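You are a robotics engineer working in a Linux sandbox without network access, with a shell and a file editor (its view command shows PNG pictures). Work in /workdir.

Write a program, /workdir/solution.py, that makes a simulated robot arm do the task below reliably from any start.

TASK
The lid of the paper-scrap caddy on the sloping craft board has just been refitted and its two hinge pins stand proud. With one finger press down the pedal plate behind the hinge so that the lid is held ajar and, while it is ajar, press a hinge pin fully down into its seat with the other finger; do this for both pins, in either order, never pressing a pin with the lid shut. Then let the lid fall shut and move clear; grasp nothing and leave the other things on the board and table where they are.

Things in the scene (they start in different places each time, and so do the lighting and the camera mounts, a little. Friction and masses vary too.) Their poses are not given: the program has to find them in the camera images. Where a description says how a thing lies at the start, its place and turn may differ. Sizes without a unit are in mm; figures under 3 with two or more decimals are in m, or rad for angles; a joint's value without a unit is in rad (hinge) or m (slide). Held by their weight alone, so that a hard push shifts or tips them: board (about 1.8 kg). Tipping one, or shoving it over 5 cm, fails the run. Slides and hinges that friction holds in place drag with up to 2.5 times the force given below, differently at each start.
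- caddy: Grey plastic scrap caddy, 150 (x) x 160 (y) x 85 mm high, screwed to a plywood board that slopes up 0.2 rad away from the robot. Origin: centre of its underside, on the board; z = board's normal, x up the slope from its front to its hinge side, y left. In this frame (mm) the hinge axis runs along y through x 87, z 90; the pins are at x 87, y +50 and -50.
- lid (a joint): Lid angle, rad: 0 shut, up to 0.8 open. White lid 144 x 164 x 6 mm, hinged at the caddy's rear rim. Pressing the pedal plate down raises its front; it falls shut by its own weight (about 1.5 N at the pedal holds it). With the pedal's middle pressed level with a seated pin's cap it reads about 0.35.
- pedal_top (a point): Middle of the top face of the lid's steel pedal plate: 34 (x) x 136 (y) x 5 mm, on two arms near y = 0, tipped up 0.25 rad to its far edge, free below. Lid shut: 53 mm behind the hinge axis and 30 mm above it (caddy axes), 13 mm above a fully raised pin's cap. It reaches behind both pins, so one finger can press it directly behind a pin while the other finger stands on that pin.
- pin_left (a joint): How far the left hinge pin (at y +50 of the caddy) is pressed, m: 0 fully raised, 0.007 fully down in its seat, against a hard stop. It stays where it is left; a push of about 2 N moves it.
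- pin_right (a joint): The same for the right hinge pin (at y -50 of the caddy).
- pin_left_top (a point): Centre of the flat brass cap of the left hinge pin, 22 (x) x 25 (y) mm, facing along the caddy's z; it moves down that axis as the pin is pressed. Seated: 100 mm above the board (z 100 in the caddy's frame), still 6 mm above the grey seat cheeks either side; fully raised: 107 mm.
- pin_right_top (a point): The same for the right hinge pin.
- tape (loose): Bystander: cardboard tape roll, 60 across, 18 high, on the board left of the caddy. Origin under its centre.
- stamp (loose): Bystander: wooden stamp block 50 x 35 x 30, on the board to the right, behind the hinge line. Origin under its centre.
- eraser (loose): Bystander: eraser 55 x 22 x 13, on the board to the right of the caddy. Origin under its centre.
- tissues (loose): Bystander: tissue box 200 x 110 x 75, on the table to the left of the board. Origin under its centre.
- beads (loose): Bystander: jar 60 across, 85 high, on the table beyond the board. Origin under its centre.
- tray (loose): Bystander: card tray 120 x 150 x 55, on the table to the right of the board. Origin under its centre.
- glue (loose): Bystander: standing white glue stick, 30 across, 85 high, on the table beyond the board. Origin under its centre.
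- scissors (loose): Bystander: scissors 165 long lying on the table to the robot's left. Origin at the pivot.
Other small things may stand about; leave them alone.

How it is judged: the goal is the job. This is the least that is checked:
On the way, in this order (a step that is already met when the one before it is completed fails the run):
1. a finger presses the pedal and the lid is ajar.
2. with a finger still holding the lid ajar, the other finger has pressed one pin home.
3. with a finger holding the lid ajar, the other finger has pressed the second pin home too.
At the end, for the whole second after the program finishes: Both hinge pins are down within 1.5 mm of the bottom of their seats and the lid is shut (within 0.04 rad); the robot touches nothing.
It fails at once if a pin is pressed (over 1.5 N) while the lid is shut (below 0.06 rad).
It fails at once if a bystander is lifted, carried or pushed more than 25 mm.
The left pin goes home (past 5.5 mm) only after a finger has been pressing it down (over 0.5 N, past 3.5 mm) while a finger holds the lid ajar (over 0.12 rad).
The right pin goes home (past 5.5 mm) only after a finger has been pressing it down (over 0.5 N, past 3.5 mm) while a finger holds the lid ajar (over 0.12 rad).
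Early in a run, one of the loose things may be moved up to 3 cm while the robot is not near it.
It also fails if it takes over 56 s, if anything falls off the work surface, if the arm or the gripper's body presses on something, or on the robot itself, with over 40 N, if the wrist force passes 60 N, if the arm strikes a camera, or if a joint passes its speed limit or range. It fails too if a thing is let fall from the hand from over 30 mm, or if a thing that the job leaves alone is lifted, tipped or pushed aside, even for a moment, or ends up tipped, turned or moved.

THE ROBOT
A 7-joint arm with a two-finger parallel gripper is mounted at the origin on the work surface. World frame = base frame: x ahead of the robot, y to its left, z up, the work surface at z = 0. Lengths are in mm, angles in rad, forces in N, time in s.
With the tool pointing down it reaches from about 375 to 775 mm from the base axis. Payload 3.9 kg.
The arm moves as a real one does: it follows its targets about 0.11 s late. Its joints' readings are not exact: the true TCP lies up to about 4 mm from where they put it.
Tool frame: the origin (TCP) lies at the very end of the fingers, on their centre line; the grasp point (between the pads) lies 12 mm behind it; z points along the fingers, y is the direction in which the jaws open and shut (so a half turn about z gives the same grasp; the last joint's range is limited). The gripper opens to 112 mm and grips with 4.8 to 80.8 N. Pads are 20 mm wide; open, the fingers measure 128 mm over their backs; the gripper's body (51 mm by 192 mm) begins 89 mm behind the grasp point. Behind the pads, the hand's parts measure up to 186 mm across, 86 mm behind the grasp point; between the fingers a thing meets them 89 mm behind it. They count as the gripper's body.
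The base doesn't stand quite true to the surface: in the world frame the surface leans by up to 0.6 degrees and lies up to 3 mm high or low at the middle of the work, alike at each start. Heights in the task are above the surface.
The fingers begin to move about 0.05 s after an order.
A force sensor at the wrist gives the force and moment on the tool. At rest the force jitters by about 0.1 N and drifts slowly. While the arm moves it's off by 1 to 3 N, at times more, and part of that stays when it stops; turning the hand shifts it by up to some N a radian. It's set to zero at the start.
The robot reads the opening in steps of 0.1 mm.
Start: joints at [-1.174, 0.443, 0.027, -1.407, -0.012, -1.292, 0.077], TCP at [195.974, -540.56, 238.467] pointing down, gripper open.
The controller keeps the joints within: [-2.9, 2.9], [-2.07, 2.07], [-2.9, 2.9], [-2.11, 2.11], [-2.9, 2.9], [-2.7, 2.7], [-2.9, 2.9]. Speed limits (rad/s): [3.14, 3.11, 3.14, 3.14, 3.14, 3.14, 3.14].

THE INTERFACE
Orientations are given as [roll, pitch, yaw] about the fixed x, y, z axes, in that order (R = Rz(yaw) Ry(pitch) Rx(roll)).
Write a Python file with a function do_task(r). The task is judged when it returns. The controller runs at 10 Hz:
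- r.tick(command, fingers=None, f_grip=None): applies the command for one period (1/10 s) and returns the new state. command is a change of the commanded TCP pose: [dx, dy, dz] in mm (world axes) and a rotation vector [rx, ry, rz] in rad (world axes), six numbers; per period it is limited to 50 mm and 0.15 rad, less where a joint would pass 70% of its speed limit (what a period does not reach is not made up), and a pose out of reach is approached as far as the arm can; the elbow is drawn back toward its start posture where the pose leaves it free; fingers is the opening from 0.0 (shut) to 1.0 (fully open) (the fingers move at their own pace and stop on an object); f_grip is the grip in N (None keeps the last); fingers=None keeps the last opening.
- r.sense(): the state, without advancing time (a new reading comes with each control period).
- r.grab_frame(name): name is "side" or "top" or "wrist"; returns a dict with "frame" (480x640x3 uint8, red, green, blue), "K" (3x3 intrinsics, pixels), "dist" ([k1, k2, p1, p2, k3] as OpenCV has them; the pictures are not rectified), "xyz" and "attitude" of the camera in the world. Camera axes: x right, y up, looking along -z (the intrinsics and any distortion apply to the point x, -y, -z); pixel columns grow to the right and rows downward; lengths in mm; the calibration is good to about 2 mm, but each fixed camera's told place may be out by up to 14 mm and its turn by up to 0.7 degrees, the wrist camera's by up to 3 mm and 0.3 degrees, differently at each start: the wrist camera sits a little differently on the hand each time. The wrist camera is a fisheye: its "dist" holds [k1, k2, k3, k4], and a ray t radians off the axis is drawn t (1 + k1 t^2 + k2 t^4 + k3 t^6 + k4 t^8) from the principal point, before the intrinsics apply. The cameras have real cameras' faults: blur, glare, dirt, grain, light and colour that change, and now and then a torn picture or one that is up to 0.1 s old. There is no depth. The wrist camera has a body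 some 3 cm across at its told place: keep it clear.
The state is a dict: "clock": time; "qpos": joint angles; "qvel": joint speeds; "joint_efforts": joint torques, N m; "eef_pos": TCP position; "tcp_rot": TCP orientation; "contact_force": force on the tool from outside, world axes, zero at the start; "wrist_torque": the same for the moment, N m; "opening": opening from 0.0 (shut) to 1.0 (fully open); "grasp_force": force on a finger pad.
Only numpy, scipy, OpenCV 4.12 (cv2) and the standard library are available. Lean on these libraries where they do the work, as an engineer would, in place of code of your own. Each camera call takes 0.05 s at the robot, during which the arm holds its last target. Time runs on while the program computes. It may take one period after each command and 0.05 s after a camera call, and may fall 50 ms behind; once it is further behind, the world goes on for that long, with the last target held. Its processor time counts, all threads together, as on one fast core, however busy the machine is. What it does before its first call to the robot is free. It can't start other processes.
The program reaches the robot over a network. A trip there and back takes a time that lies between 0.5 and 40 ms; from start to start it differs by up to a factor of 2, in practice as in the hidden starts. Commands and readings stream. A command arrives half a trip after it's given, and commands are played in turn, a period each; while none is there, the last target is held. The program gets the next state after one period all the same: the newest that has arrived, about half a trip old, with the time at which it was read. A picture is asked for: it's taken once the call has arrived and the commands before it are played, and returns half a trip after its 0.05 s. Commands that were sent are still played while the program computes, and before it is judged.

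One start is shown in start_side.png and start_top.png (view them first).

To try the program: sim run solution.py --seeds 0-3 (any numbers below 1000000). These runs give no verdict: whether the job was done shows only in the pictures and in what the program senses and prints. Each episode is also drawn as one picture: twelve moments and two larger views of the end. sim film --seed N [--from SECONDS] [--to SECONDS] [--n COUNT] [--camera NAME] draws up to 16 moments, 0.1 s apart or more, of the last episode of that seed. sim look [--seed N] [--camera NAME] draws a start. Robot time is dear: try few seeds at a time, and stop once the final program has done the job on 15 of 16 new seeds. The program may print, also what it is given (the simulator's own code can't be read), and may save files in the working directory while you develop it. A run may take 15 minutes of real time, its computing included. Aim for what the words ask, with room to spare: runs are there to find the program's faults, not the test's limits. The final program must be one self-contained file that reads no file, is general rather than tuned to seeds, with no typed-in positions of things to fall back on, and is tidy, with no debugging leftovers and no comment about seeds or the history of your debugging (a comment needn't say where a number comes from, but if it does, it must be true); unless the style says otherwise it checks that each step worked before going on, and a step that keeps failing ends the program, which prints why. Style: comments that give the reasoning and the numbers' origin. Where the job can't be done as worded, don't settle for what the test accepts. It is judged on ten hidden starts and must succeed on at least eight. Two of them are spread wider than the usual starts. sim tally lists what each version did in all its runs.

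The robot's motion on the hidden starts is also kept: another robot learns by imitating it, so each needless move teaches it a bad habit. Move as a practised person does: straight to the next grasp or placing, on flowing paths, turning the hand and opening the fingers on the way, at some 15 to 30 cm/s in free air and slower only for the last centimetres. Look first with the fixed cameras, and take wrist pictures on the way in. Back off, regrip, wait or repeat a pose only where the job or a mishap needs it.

View /workdir/start_side.png

View /workdir/start_top.png

```bash
cd /workdir; ls -la; sim --help; sim run --help; sim look --help; sim film --help; nproc; python3 -c "import matplotlib; print(1)"
```

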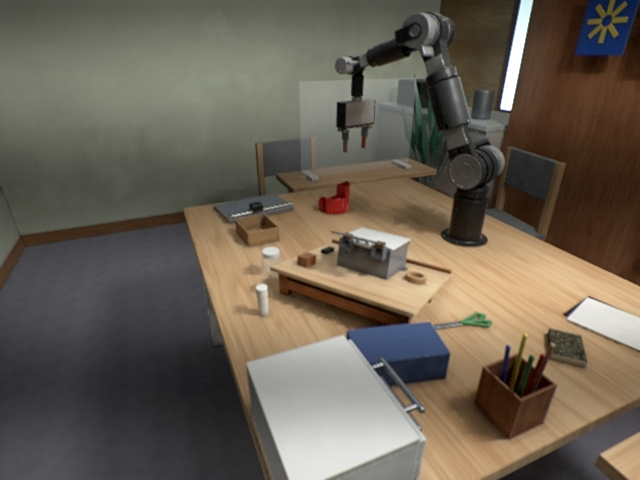

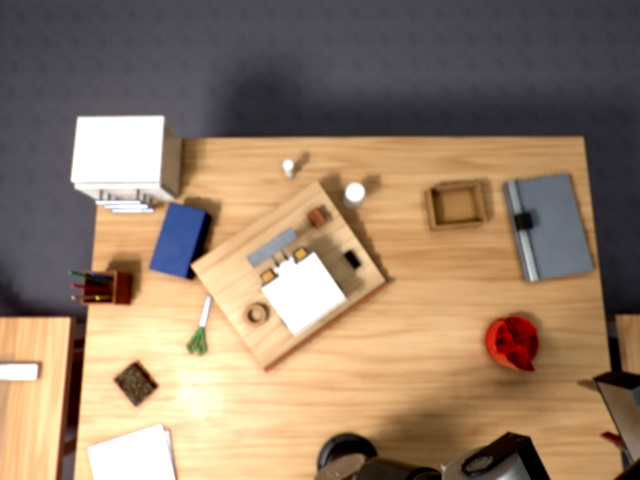

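```text
total 764
drwxr-xr-x  3 agent agent   4096 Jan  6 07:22 .
drwxr-xr-x 23 root  root    4096 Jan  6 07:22 ..
drwxr-xr-x  2 agent agent   4096 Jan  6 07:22 pics
-rw-r--r--  1 agent agent 394043 Jan  1  1970 start_side.png
-rw-r--r--  1 agent agent 368844 Jan  1  1970 start_top.png
usage: sim [-h] {run,look,film,tally} ...

positional arguments:
  {run,look,film,tally}

options:
  -h, --help            show this help message and exit
usage: sim run [-h] [--seeds SEEDS] [--film] program

positional arguments:
  program

options:
  -h, --help     show this help message and exit
  --seeds SEEDS
  --film
usage: sim look [-h] [--seed SEED] [--camera CAMERA]

options:
  -h, --help       show this help message and exit
  --seed SEED
  --camera CAMERA
usage: sim film [-h] [--seed SEED] [--from START] [--to STOP] [--n N]
                [--camera CAMERA]

options:
  -h, --help       show this help message and exit
  --seed SEED
  --from START
  --to STOP
  --n N
  --camera CAMERA
4
Traceback (most recent call last):
  File "<string>", line 1, in <module>
    import matplotlib; print(1)
    ^^^^^^^^^^^^^^^^^
ModuleNotFoundError: No module named 'matplotlib'
```

```bash
cd /workdir; for s in 1 2 3 4 5 6; do sim look --seed $s; done; sim look --seed 1 --camera wrist; ls pics; sim tally
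```

```text
picture: /workdir/pics/look_1.png
picture: /workdir/pics/look_2.png
picture: /workdir/pics/look_3.png
picture: /workdir/pics/look_4.png
picture: /workdir/pics/look_5.png
picture: /workdir/pics/look_6.png
picture: /workdir/pics/look_7.png
look_1.png
look_2.png
look_3.png
look_4.png
look_5.png
look_6.png
look_7.png
no runs yet
```

```bash
cd /workdir; python3 -c "
import cv2,numpy as np
im=[cv2.imread(f'pics/look_{i}.png') for i in range(1,8)]
print([i.shape for i in im])
cv2.imwrite('m.png',np.vstack([np.hstack(im[0:2]),np.hstack(im[2:4]),np.hstack(im[4:6])]))
"
```

View /workdir/m.png

View /workdir/pics/look_7.png

```text
[(480, 640, 3), (480, 640, 3), (480, 640, 3), (480, 640, 3), (480, 640, 3), (480, 640, 3), (480, 640, 3)]
```

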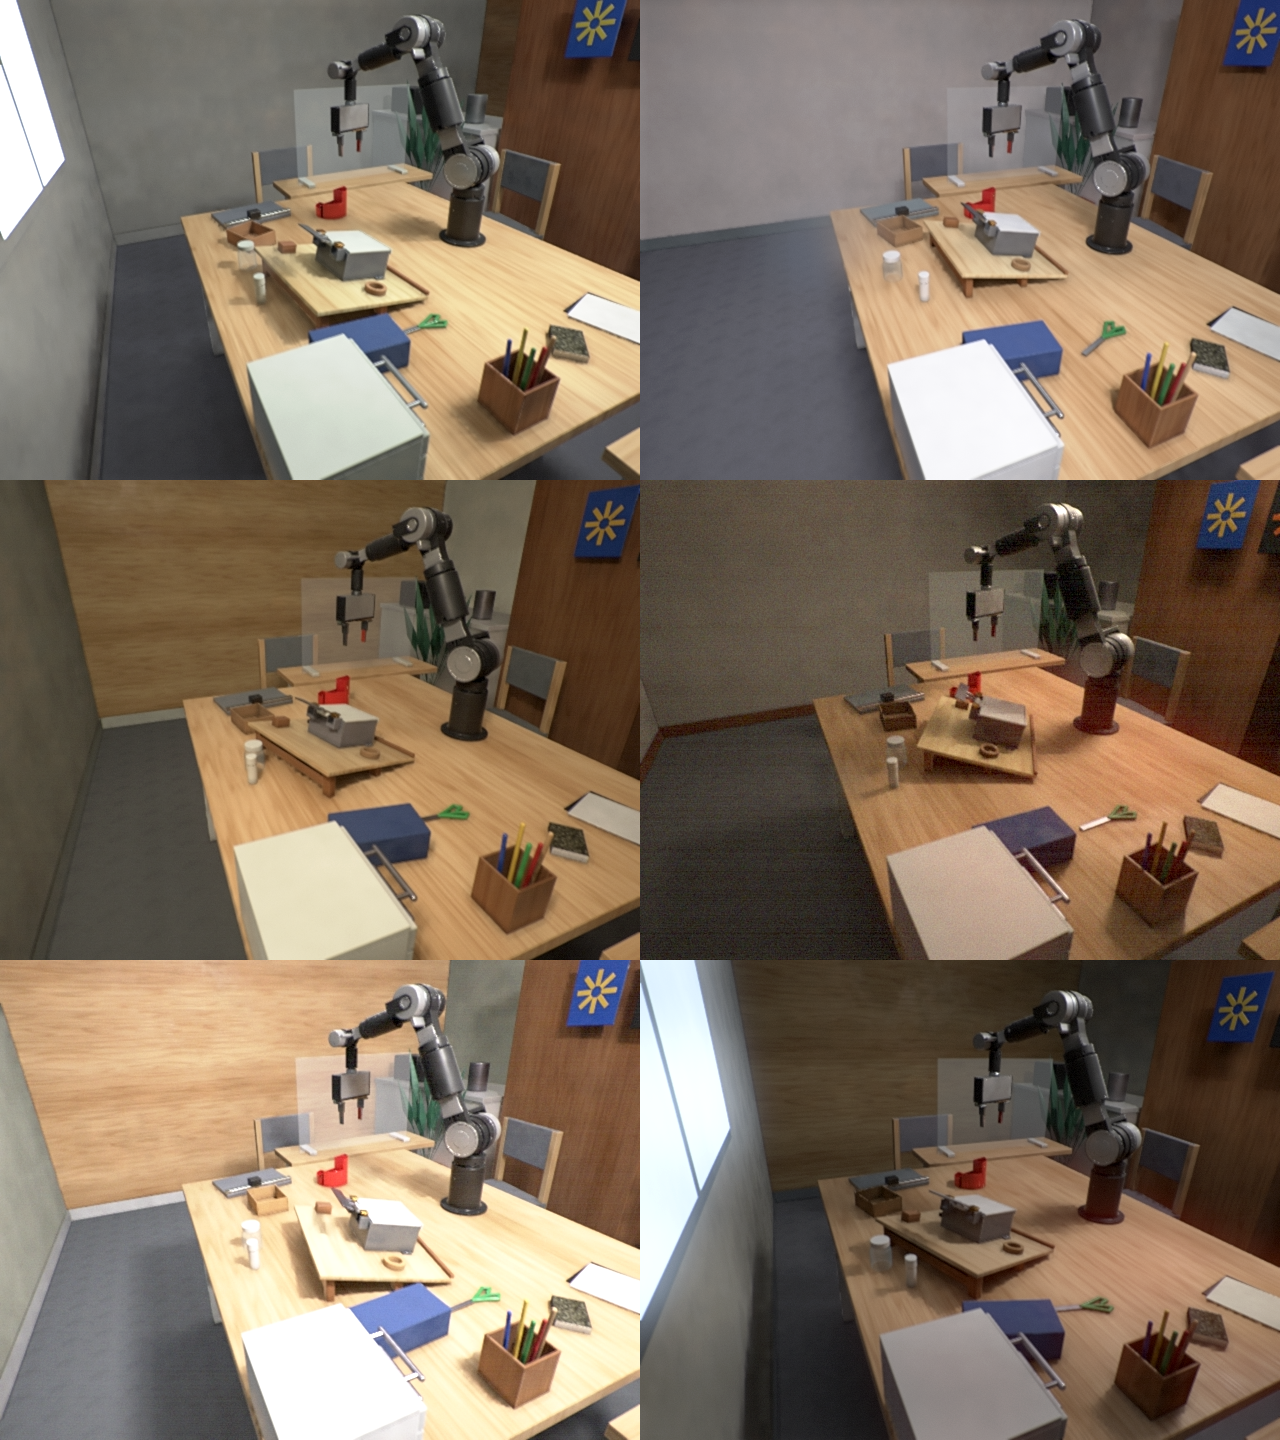

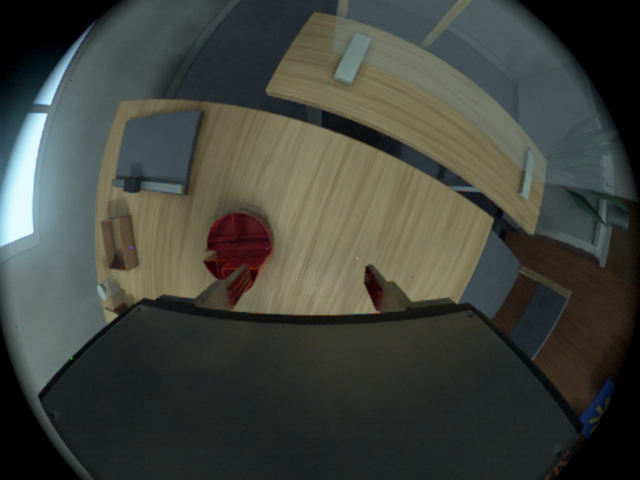

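```bash
cd /workdir; mkdir -p looks; for s in $(seq 1 24); do p=$(sim look --seed $s --camera top | cut -d' ' -f2); cp $p looks/top_$s.png; done; python3 -c "
import cv2,numpy as np
im=[cv2.imread(f'looks/top_{i}.png')[130:400,170:490] for i in range(1,25)]
cv2.imwrite('m.png',np.vstack([np.hstack(im[i:i+6]) for i in range(0,24,6)]))
"
```

View /workdir/m.png

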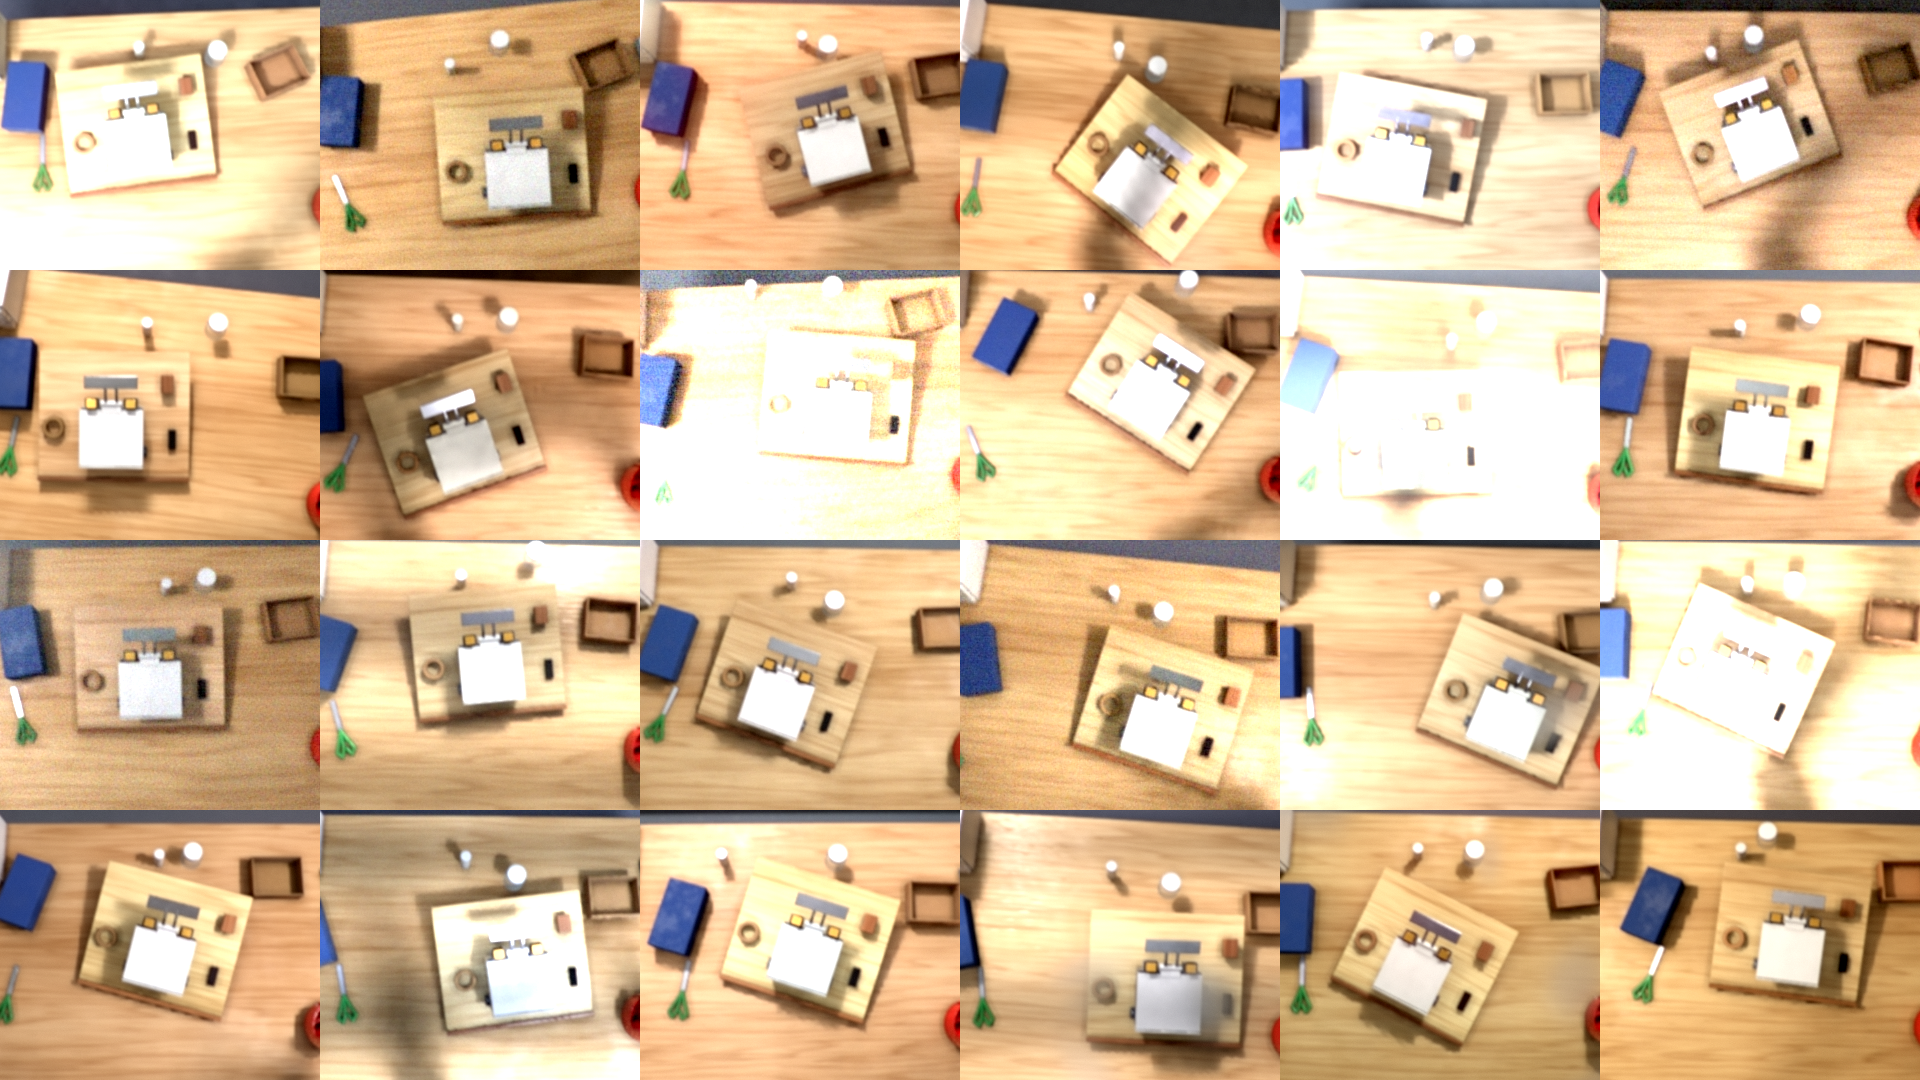

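```bash
cd /workdir; mkdir -p data; cat > probe.py <<'E'
import numpy as np, pickle, time, os
from scipy.spatial.transform import Rotation as Ro
def do_task(r):
    out=[]
    def snap(n):
        f=r.grab_frame(n); out.append((n,f,r.sense()))
    s=r.sense(); print(s)
    for n in ['top','side','wrist']*2:
        snap(n); print(n,{k:np.round(v,4).tolist() for k,v in out[-1][1].items() if k!='frame'}, out[-1][2]['clock'])
    p=np.array(s['eef_pos']); R=Ro.from_euler('xyz',s['tcp_rot']) if np.size(s['tcp_rot'])==3 else Ro.from_matrix(np.reshape(s['tcp_rot'],(3,3)))
    print(R.as_matrix())
    def go(p1,R1,n):
        nonlocal p,R
        d=(np.array(p1)-p); w=(R1*R.inv()).as_rotvec()
        u=np.linspace(0,1,n+1); u=u*u*(3-2*u)
        for k in np.diff(u): r.tick(list(d*k)+list(w*k),fingers=0.45)
        for k in range(3): r.tick([0]*6)
        p=np.array(p1,float);R=R1
        print(r.sense()['eef_pos'],r.sense()['qpos'],r.sense()['contact_force'])
    sg=np.sign(R.as_matrix()[0,1])
    y=np.array([np.cos(.2),0,np.sin(.2)])*sg; z=np.array([np.sin(.2),0,-np.cos(.2)])
    R1=Ro.from_matrix(np.c_[np.cross(y,z),y,z])
    go([560,-50,330],R1,30); snap('wrist')
    go([560,100,330],R1,10); snap('wrist')
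    go([580,100,260],R1,8); snap('wrist');snap('side');snap('top')
    pickle.dump(out,open('data/p%d.pkl'%len(os.listdir('data')),'wb'))
E
sim run probe.py --seeds 7
```

```text
seed 7: ran (7.77 s)
  peaks (forces smoothed over 0.04 s; joint_speed as a share of its limit): {'wrist_N': 0.97, 'joint_speed': 0.26}
  printed:
    {'clock': 0.0, 'qpos': array([-1.17410933,  0.44353671,  0.02748841, -1.40807288, -0.01208426,
           -1.29163336,  0.07699361]), 'qvel': array([-5.82985558e-05,  6.06629275e-06,  5.28831550e-04, -4.74683209e-05,
            5.89817111e-04, -7.43419078e-04, -4.92667431e-04]), 'joint_efforts': array([-1.62570037e-01, -4.08948017e+01, -1.57674923e+00,  1.78788513e+01,
           -7.41087005e-01,  8.27455563e-04,  1.69146175e-02]), 'eef_pos': array([ 195.89483363, -540.17672768,  237.80541947]), 'tcp_rot': array([-3.14152372e+00,  1.49353391e-03, -1.22292576e+00]), 'contact_force': array([0., 0., 0.]), 'wrist_torque': array([-0.00719168,  0.00481616,  0.01304729]), 'grasp_force': 0.0, 'opening': 1.0005173951828725}
    top {'K': [[433.96, 0.0, 319.92], [0.0, 433.46, 238.35], [0.0, 0.0, 1.0]], 'dist': [-0.0539, 0.0591, -0.0008, 0.0007, -0.0192], 'xyz': [353.8361, 53.2774, 1257.673], 'attitude': [0.2228, -0.0049, -1.455]} 0.0583
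    side {'K': [[392.82, 0.0, 321.86], [0.0, 392.22, 243.25], [0.0, 0.0, 1.0]], 'dist': [-0.0536, 0.0599, 0.0004, 0.0013, -0.0205], 'xyz': [1009.7938, 1007.3223, 631.1723], 'attitude': [1.1099, 0.0282, 2.7152]} 0.1333
    wrist {'K': [[213.91, 0.0, 319.01], [0.0, 214.27, 244.18], [0.0, 0.0, 1.0]], 'dist': [-0.0185, -0.0069, 0.0015, -0.0001], 'xyz': [212.7298, -616.7735, 428.2642], 'attitude': [-0.2574, -0.0021, -2.7939]} 0.2
    top {'K': [[433.96, 0.0, 319.92], [0.0, 433.46, 238.35], [0.0, 0.0, 1.0]], 'dist': [-0.0539, 0.0591, -0.0008, 0.0007, -0.0192], 'xyz': [353.8361, 53.2774, 1257.673], 'attitude': [0.2228, -0.0049, -1.455]} 0.2667
    side {'K': [[392.82, 0.0, 321.86], [0.0, 392.22, 243.25], [0.0, 0.0, 1.0]], 'dist': [-0.0536, 0.0599, 0.0004, 0.0013, -0.0205], 'xyz': [1009.7938, 1007.3223, 631.1723], 'attitude': [1.1099, 0.0282, 2.7152]} 0.3417
    wrist {'K': [[213.91, 0.0, 319.01], [0.0, 214.27, 244.18], [0.0, 0.0, 1.0]], 'dist': [-0.0185, -0.0069, 0.0015, -0.0001], 'xyz': [212.7297, -616.7735, 428.2641], 'attitude': [-0.2574, -0.0021, -2.7939]} 0.4083
    [[ 3.40896324e-01 -9.40100792e-01 -4.44333531e-04]
     [-9.40099710e-01 -3.40896607e-01  1.42757200e-03]
     [-1.49353336e-03 -6.89362229e-05 -9.99998882e-01]]
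    [560.04718008 -50.35353547 330.83073751] [-0.17780469  0.20206395  0.1935524  -1.51568846 -0.04502653 -1.22711835
      1.59075877] [-0.12764525 -1.16976715  0.47858901]
    [560.09738157 100.31377727 330.6689136 ] [ 0.13111345  0.21994997  0.18857409 -1.50074331 -0.10967461 -1.23593632
      1.90747045] [-0.23589788 -0.72392515  0.88096071]
    [579.41463872  99.42346534 260.19920785] [ 0.18835842  0.30587757  0.10508284 -1.57330976 -0.1013624  -1.07543519
      1.89612107] [-0.37785704 -0.72110825  0.80634137]
seed 7 drawn, picture: /workdir/pics/film_1_7.png
1 run
```

```bash
cd /workdir; python3 -c "
import cv2,numpy as np,pickle
o=pickle.load(open('data/p0.pkl','rb'))
im=[f['frame'][...,::-1] for n,f,s in o]
cv2.imwrite('m.png',np.vstack([np.hstack([im[6],im[7]]),np.hstack([im[8],im[9]])]))
cv2.imwrite('m2.png',np.vstack([np.hstack([cv2.resize(im[0][200:380,200:380],None,fx=4,fy=4,interpolation=cv2.INTER_CUBIC),cv2.resize(im[1][180:360,270:490],None,fx=4,fy=4,interpolation=cv2.INTER_CUBIC)])]))
cv2.imwrite('m3.png',cv2.resize(im[8][100:340,160:480],None,fx=4,fy=4,interpolation=cv2.INTER_CUBIC))
"
```

View /workdir/m.png

View /workdir/m2.png

View /workdir/m3.png

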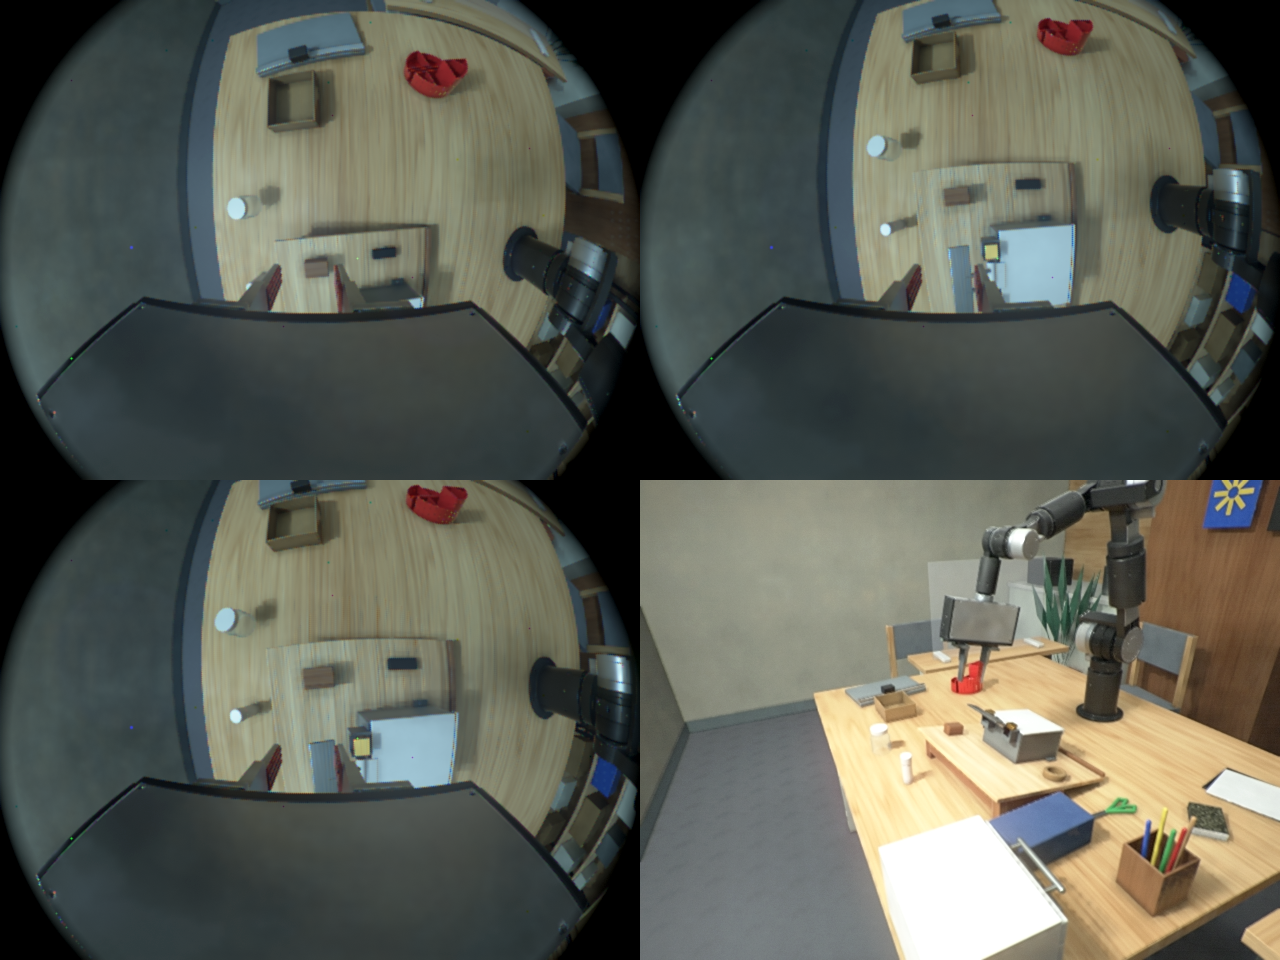

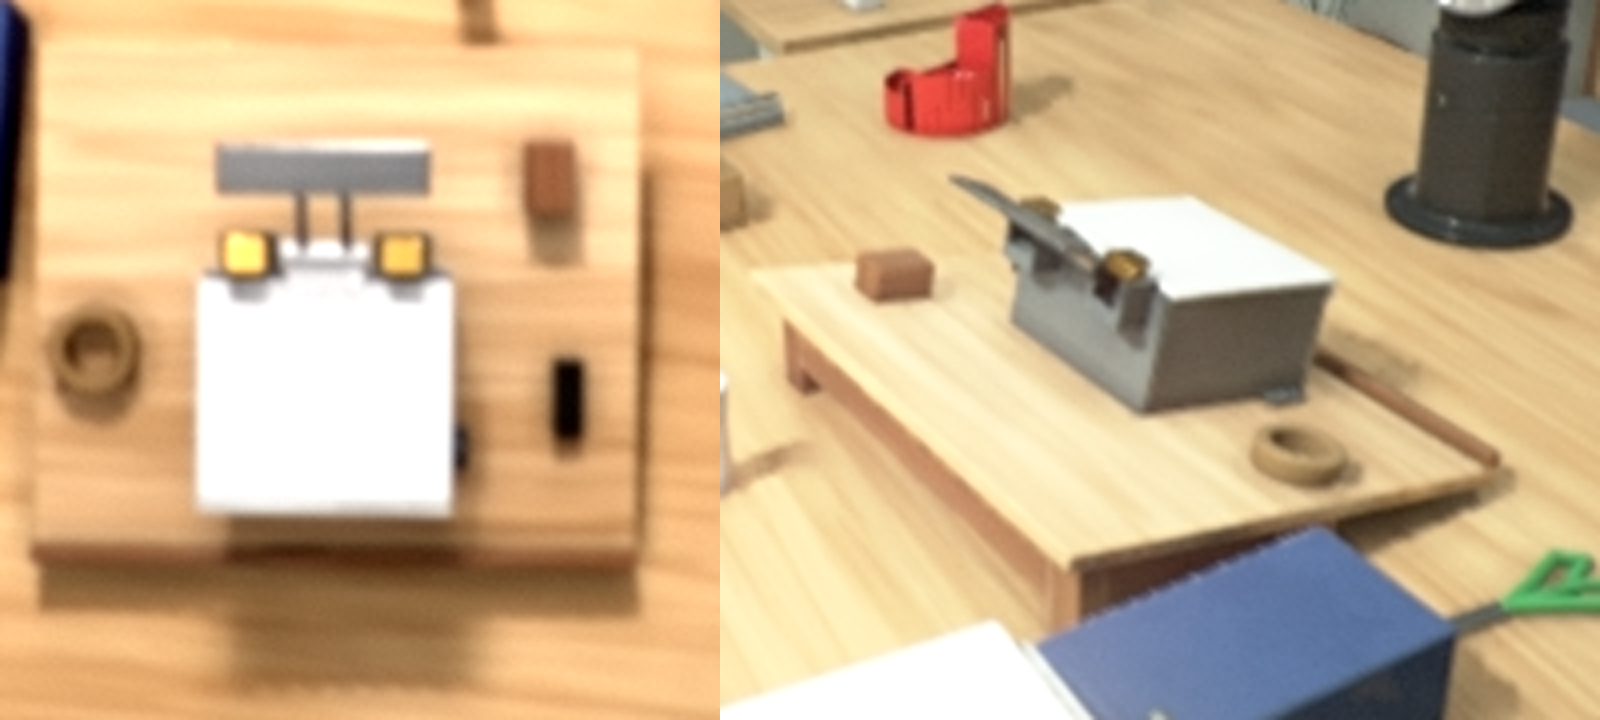

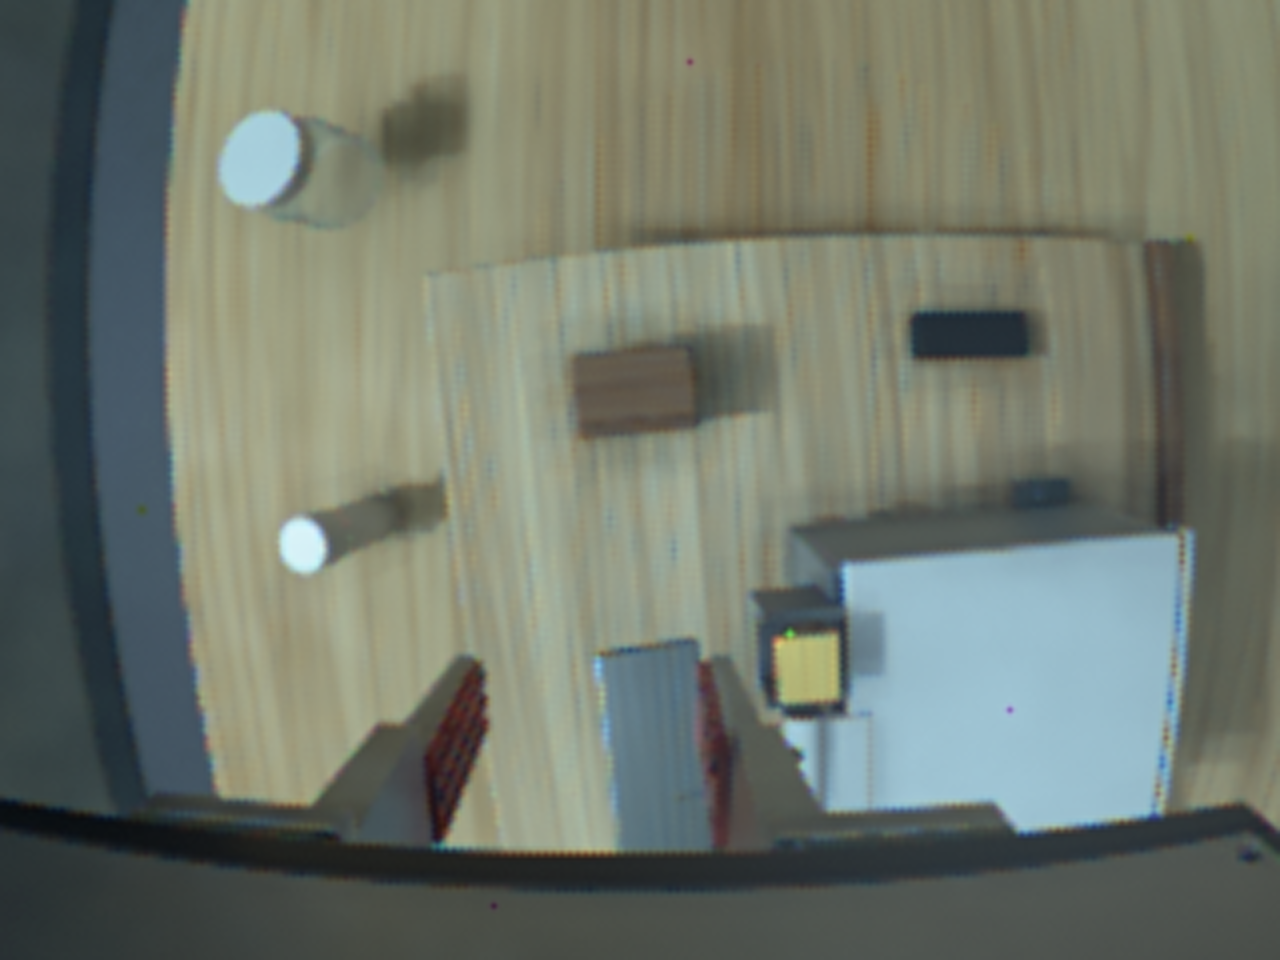

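```bash
cd /workdir; mkdir -p fix; cat > probe2.py <<'E'
import pickle
def do_task(r):
    out=[(n,r.grab_frame(n),r.sense()) for n in ['top','side','top','side']]
    pickle.dump(out,open('fix/last.pkl','wb'))
E
for s in 0 1 4 5 9 10 11 13 18 20 22 23; do sim run probe2.py --seeds $s | head -1; mv fix/last.pkl fix/s$s.pkl; done
python3 -c "
import cv2,numpy as np,pickle
S=[0,1,4,5,9,10,11,13,18,20,22,23]
t=[]
for s in S:
    o=pickle.load(open(f'fix/s{s}.pkl','rb'))
    print(s,[(np.round(f['xyz']).tolist(),np.round(f['attitude'],2).tolist(),round(f['frame'].mean())) for n,f,_ in o[:2]],[round(f['frame'].mean()) for n,f,_ in o[2:]])
    t.append(np.hstack([o[0][1]['frame'][130:400,170:490,::-1],o[1][1]['frame'][130:400,190:510,::-1]]))
cv2.imwrite('m.png',np.vstack([np.hstack(t[i:i+3]) for i in range(0,12,3)]))
"
```

View /workdir/m.png

```text
seed 0: ran (1.57 s)
seed 1: ran (1.58 s)
seed 4: ran (1.57 s)
seed 5: ran (1.57 s)
seed 9: ran (1.58 s)
seed 10: ran (1.56 s)
seed 11: ran (1.57 s)
seed 13: ran (1.58 s)
seed 18: ran (1.58 s)
seed 20: ran (1.58 s)
seed 22: ran (1.56 s)
seed 23: ran (1.59 s)
0 [([386.0, 53.0, 1257.0], [0.2, 0.01, -1.6], 140), ([1030.0, 1007.0, 606.0], [1.14, -0.02, 2.74], 120)] [140, 119]
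1 [([359.0, 67.0, 1272.0], [0.21, 0.02, -1.61], 177), ([1030.0, 1021.0, 621.0], [1.13, 0.02, 2.72], 133)] [177, 130]
4 [([362.0, 53.0, 1272.0], [0.21, 0.0, -1.49], 128), ([1045.0, 991.0, 636.0], [1.13, -0.01, 2.7], 83)] [128, 83]
5 [([373.0, 76.0, 1262.0], [0.2, -0.01, -1.59], 180), ([1009.0, 1017.0, 631.0], [1.14, 0.03, 2.73], 160)] [180, 160]
9 [([379.0, 68.0, 1280.0], [0.21, 0.01, -1.62], 199), ([1042.0, 1026.0, 626.0], [1.12, -0.03, 2.75], 91)] [199, 87]
10 [([401.0, 50.0, 1284.0], [0.16, -0.0, -1.55], 143), ([1047.0, 1033.0, 650.0], [1.12, -0.03, 2.74], 93)] [143, 92]
11 [([366.0, 56.0, 1285.0], [0.2, 0.0, -1.51], 232), ([1040.0, 1004.0, 657.0], [1.11, 0.0, 2.7], 142)] [232, 134]
13 [([397.0, 64.0, 1285.0], [0.19, 0.01, -1.58], 124), ([1017.0, 1014.0, 644.0], [1.14, -0.01, 2.74], 88)] [124, 86]
18 [([386.0, 46.0, 1271.0], [0.18, 0.03, -1.55], 214), ([1016.0, 1021.0, 644.0], [1.11, 0.02, 2.74], 174)] [214, 174]
20 [([396.0, 81.0, 1287.0], [0.17, -0.04, -1.57], 144), ([1019.0, 999.0, 618.0], [1.13, 0.03, 2.7], 82)] [145, 85]
22 [([362.0, 49.0, 1254.0], [0.21, 0.01, -1.51], 133), ([1025.0, 1006.0, 635.0], [1.13, 0.0, 2.71], 114)] [133, 119]
23 [([385.0, 62.0, 1287.0], [0.18, -0.01, -1.56], 116), ([1012.0, 1000.0, 639.0], [1.1, 0.01, 2.71], 85)] [116, 80]
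```

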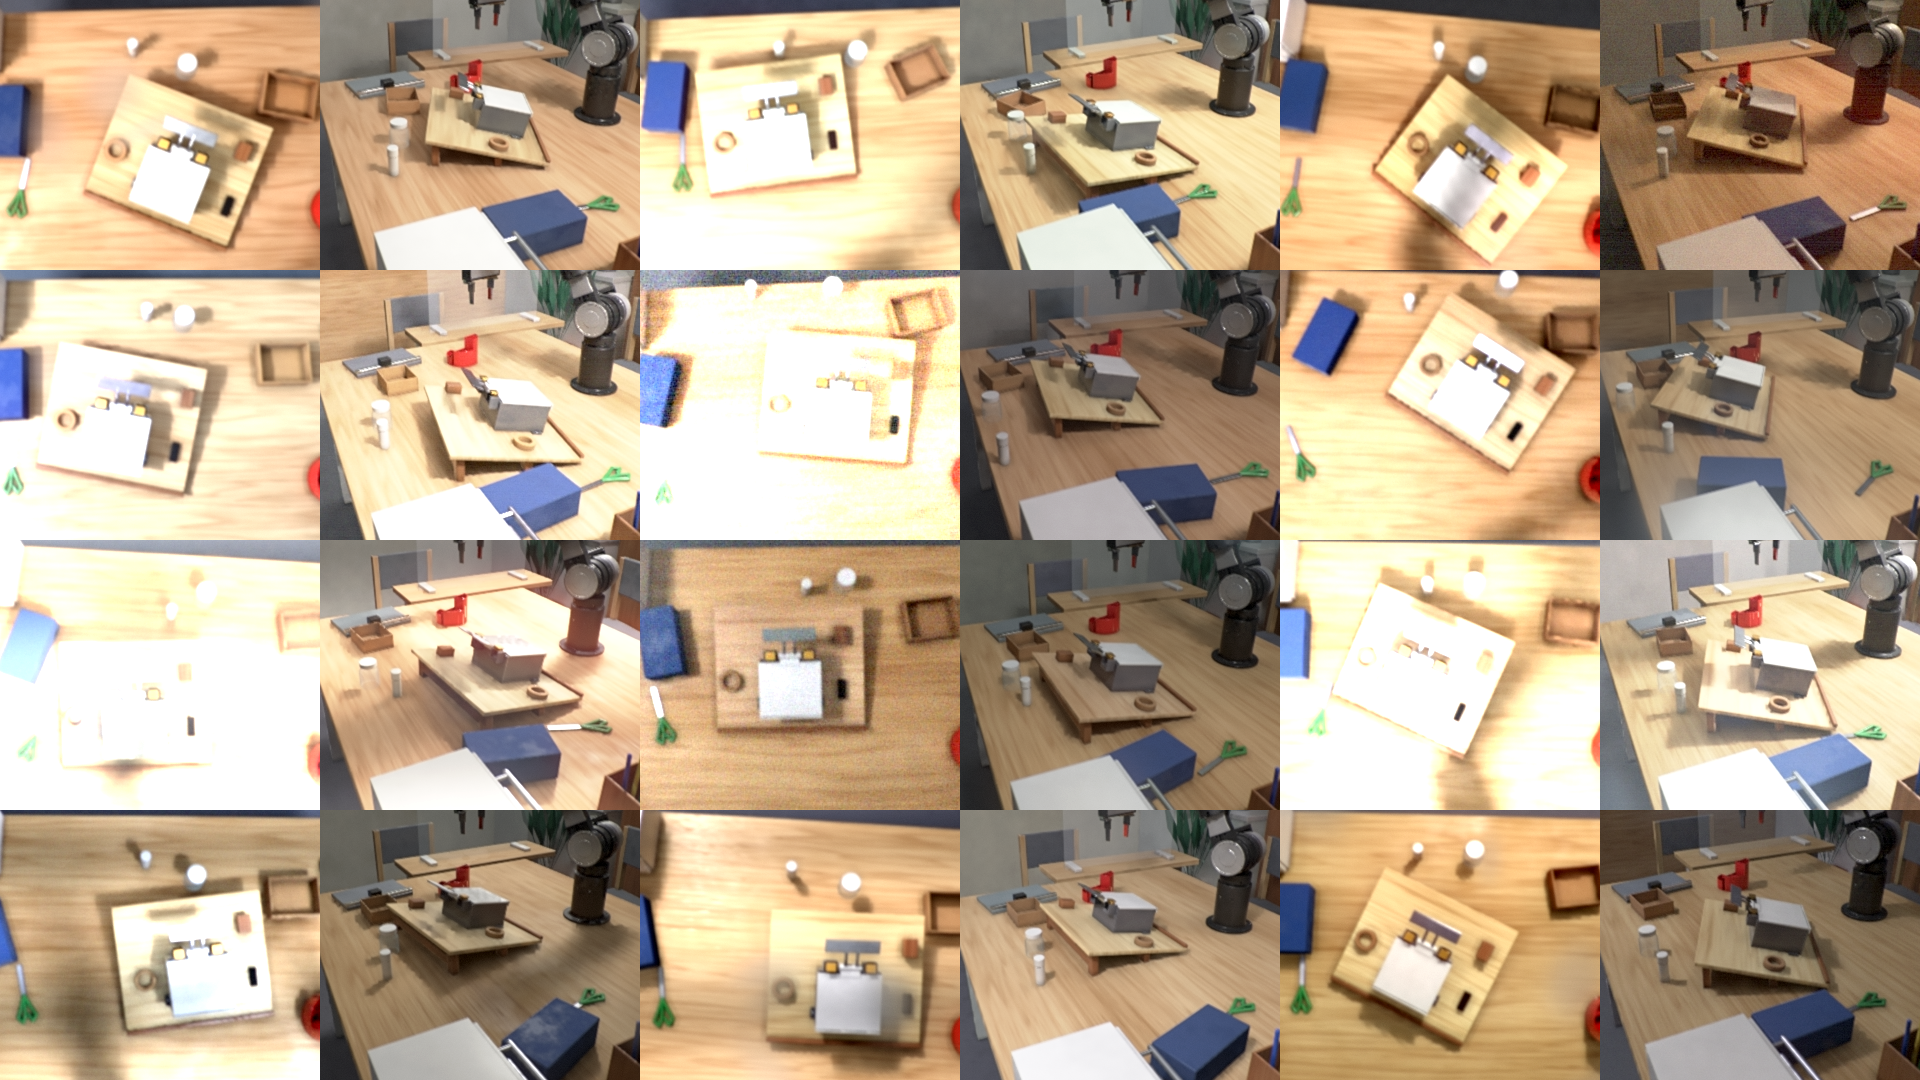

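```bash
cd /workdir; cat > meas.py <<'E'
import cv2,numpy as np,pickle
from scipy.spatial.transform import Rotation as Ro
from scipy.optimize import least_squares
o=pickle.load(open('data/p0.pkl','rb'))
def proj(f,P):
    R=Ro.from_euler('xyz',f['attitude']).as_matrix()*[1,-1,-1]
    c=(np.array(P,float)-f['xyz'])@R
    K=np.array(f['K']);d=np.array(f['dist'],float)
    fn=cv2.fisheye.projectPoints if len(d)==4 else cv2.projectPoints
    return fn(c.reshape(-1,1,3),np.zeros(3),np.zeros(3),K,d)[0].reshape(-1,2)
def W(p,P): return np.array(P,float)@Ro.from_euler('xyz',[0,-.2,p[3]]).as_matrix().T+p[:3]
px=lambda X,Y:np.array([160+(X+.5)/4-.5,100+(Y+.5)/4-.5])
c,s=np.cos(.25)*17,np.sin(.25)*17
pts=[((87,-50,107),(808,668)),((140+c,-68,120+s),(597,657)),((140-c,-68,120-s),(697,640)),((75,-80,0),(788,527))]
f=o[8][1]
def res(p):
    r=(proj(f,W(p,[a for a,b in pts]))-[px(*b) for a,b in pts]).ravel()
    l=proj(f,W(p,[(p[4],-82,91),(p[4]-144,-82,91)]))-[px(842,563),px(1192,528)]
    return np.r_[r,l.ravel()]
q=least_squares(res,[500,150,40,0,70]);print(q.x,q.fun.round(1))
p=q.x
def back(f,uv,z):
    return least_squares(lambda a:proj(f,W(p,[(a[0],a[1],z)]))[0]-uv,[0,0]).x.round(1)
for n,uv,z in [('board',(425,275),0),('board',(1197,240),0),('rail',(1145,243),0),('seat',(760,615),94),('seat',(845,612),94),('seat',(848,713),94),('seat',(768,718),94),('cap',(775,637),107),('cap',(840,702),107),('kn',(872,714),93),('kn',(785,718),96)]: print(n,back(f,px(*uv),z))
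ft=o[0][1]; pt=lambda X,Y:np.array([200+(X+.5)/4-.5,200+(Y+.5)/4-.5])
for n,uv,z in [('pinL',(247,255),107),('pinR',(403,255),107),('lid',(198,280),91),('lid',(455,516),91),('b',(40,45),0),('b',(637,45),0),('b',(32,568),0),('b',(637,568),0),('arm',(302,215),105),('arm',(346,215),105)]: print(n,back(ft,pt(*uv),z))
def box(x0,x1,y0,y1,z): return [(x0,y0,z),(x1,y0,z),(x1,y1,z),(x0,y1,z)]
polys=[box(p[4]-144,p[4],-82,82,91),box(-75,75,-80,80,0),box(76,98,-62.5,-37.5,107),box(76,98,37.5,62.5,107),[(140+c,-68,120+s),(140-c,-68,120-s),(140-c,68,120-s),(140+c,68,120+s)]]
T=[]
for i in (7,8,1,0):
    f=o[i][1]; im=cv2.resize(f['frame'][...,::-1],None,fx=4,fy=4,interpolation=cv2.INTER_CUBIC)
    for P in polys:
        P=np.array(P,float);Q=np.vstack([np.linspace(P[k],P[(k+1)%4],10) for k in range(4)])
        cv2.polylines(im,[((proj(f,W(p,Q))+.5)*4-.5).round().astype(np.int32)],True,(0,0,255))
    u,v=(proj(f,W(p,[(30,-30,60)]))[0]*4).astype(int);T.append(im[v-300:v+300,u-400:u+400])
cv2.imwrite('m.png',np.vstack([np.hstack(T[:2]),np.hstack(T[2:])]))
E
python3 meas.py
```

View /workdir/m.png

```text
[4.57563991e+02 1.65072168e+02 5.62872359e+01 1.00706663e-01
 7.04572257e+01] [ 0.8  0.9 -1.1  0.2  0.6 -0.2 -0.3 -0.9  0.8 -0.3 -1.2  0.1]
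board [ 222.  -205.9]
board [-156.8 -209. ]
rail [-121.2 -205. ]
seat [101.4 -67.3]
seat [ 71.9 -65.3]
seat [ 71.7 -27.8]
seat [100.6 -29.5]
cap [ 98.5 -63.3]
cap [ 77.4 -37.9]
kn [ 62.5 -25.8]
kn [ 94.9 -29.6]
pinL [86.  44.2]
pinR [ 87.6 -54.1]
lid [68.9 77.4]
lid [-79.1 -89.3]
b [225.4 205.3]
b [ 231.9 -209.2]
b [-137.4  203.9]
b [-130.  -214.5]
arm [111.7  10.1]
arm [112.2 -17.7]
```

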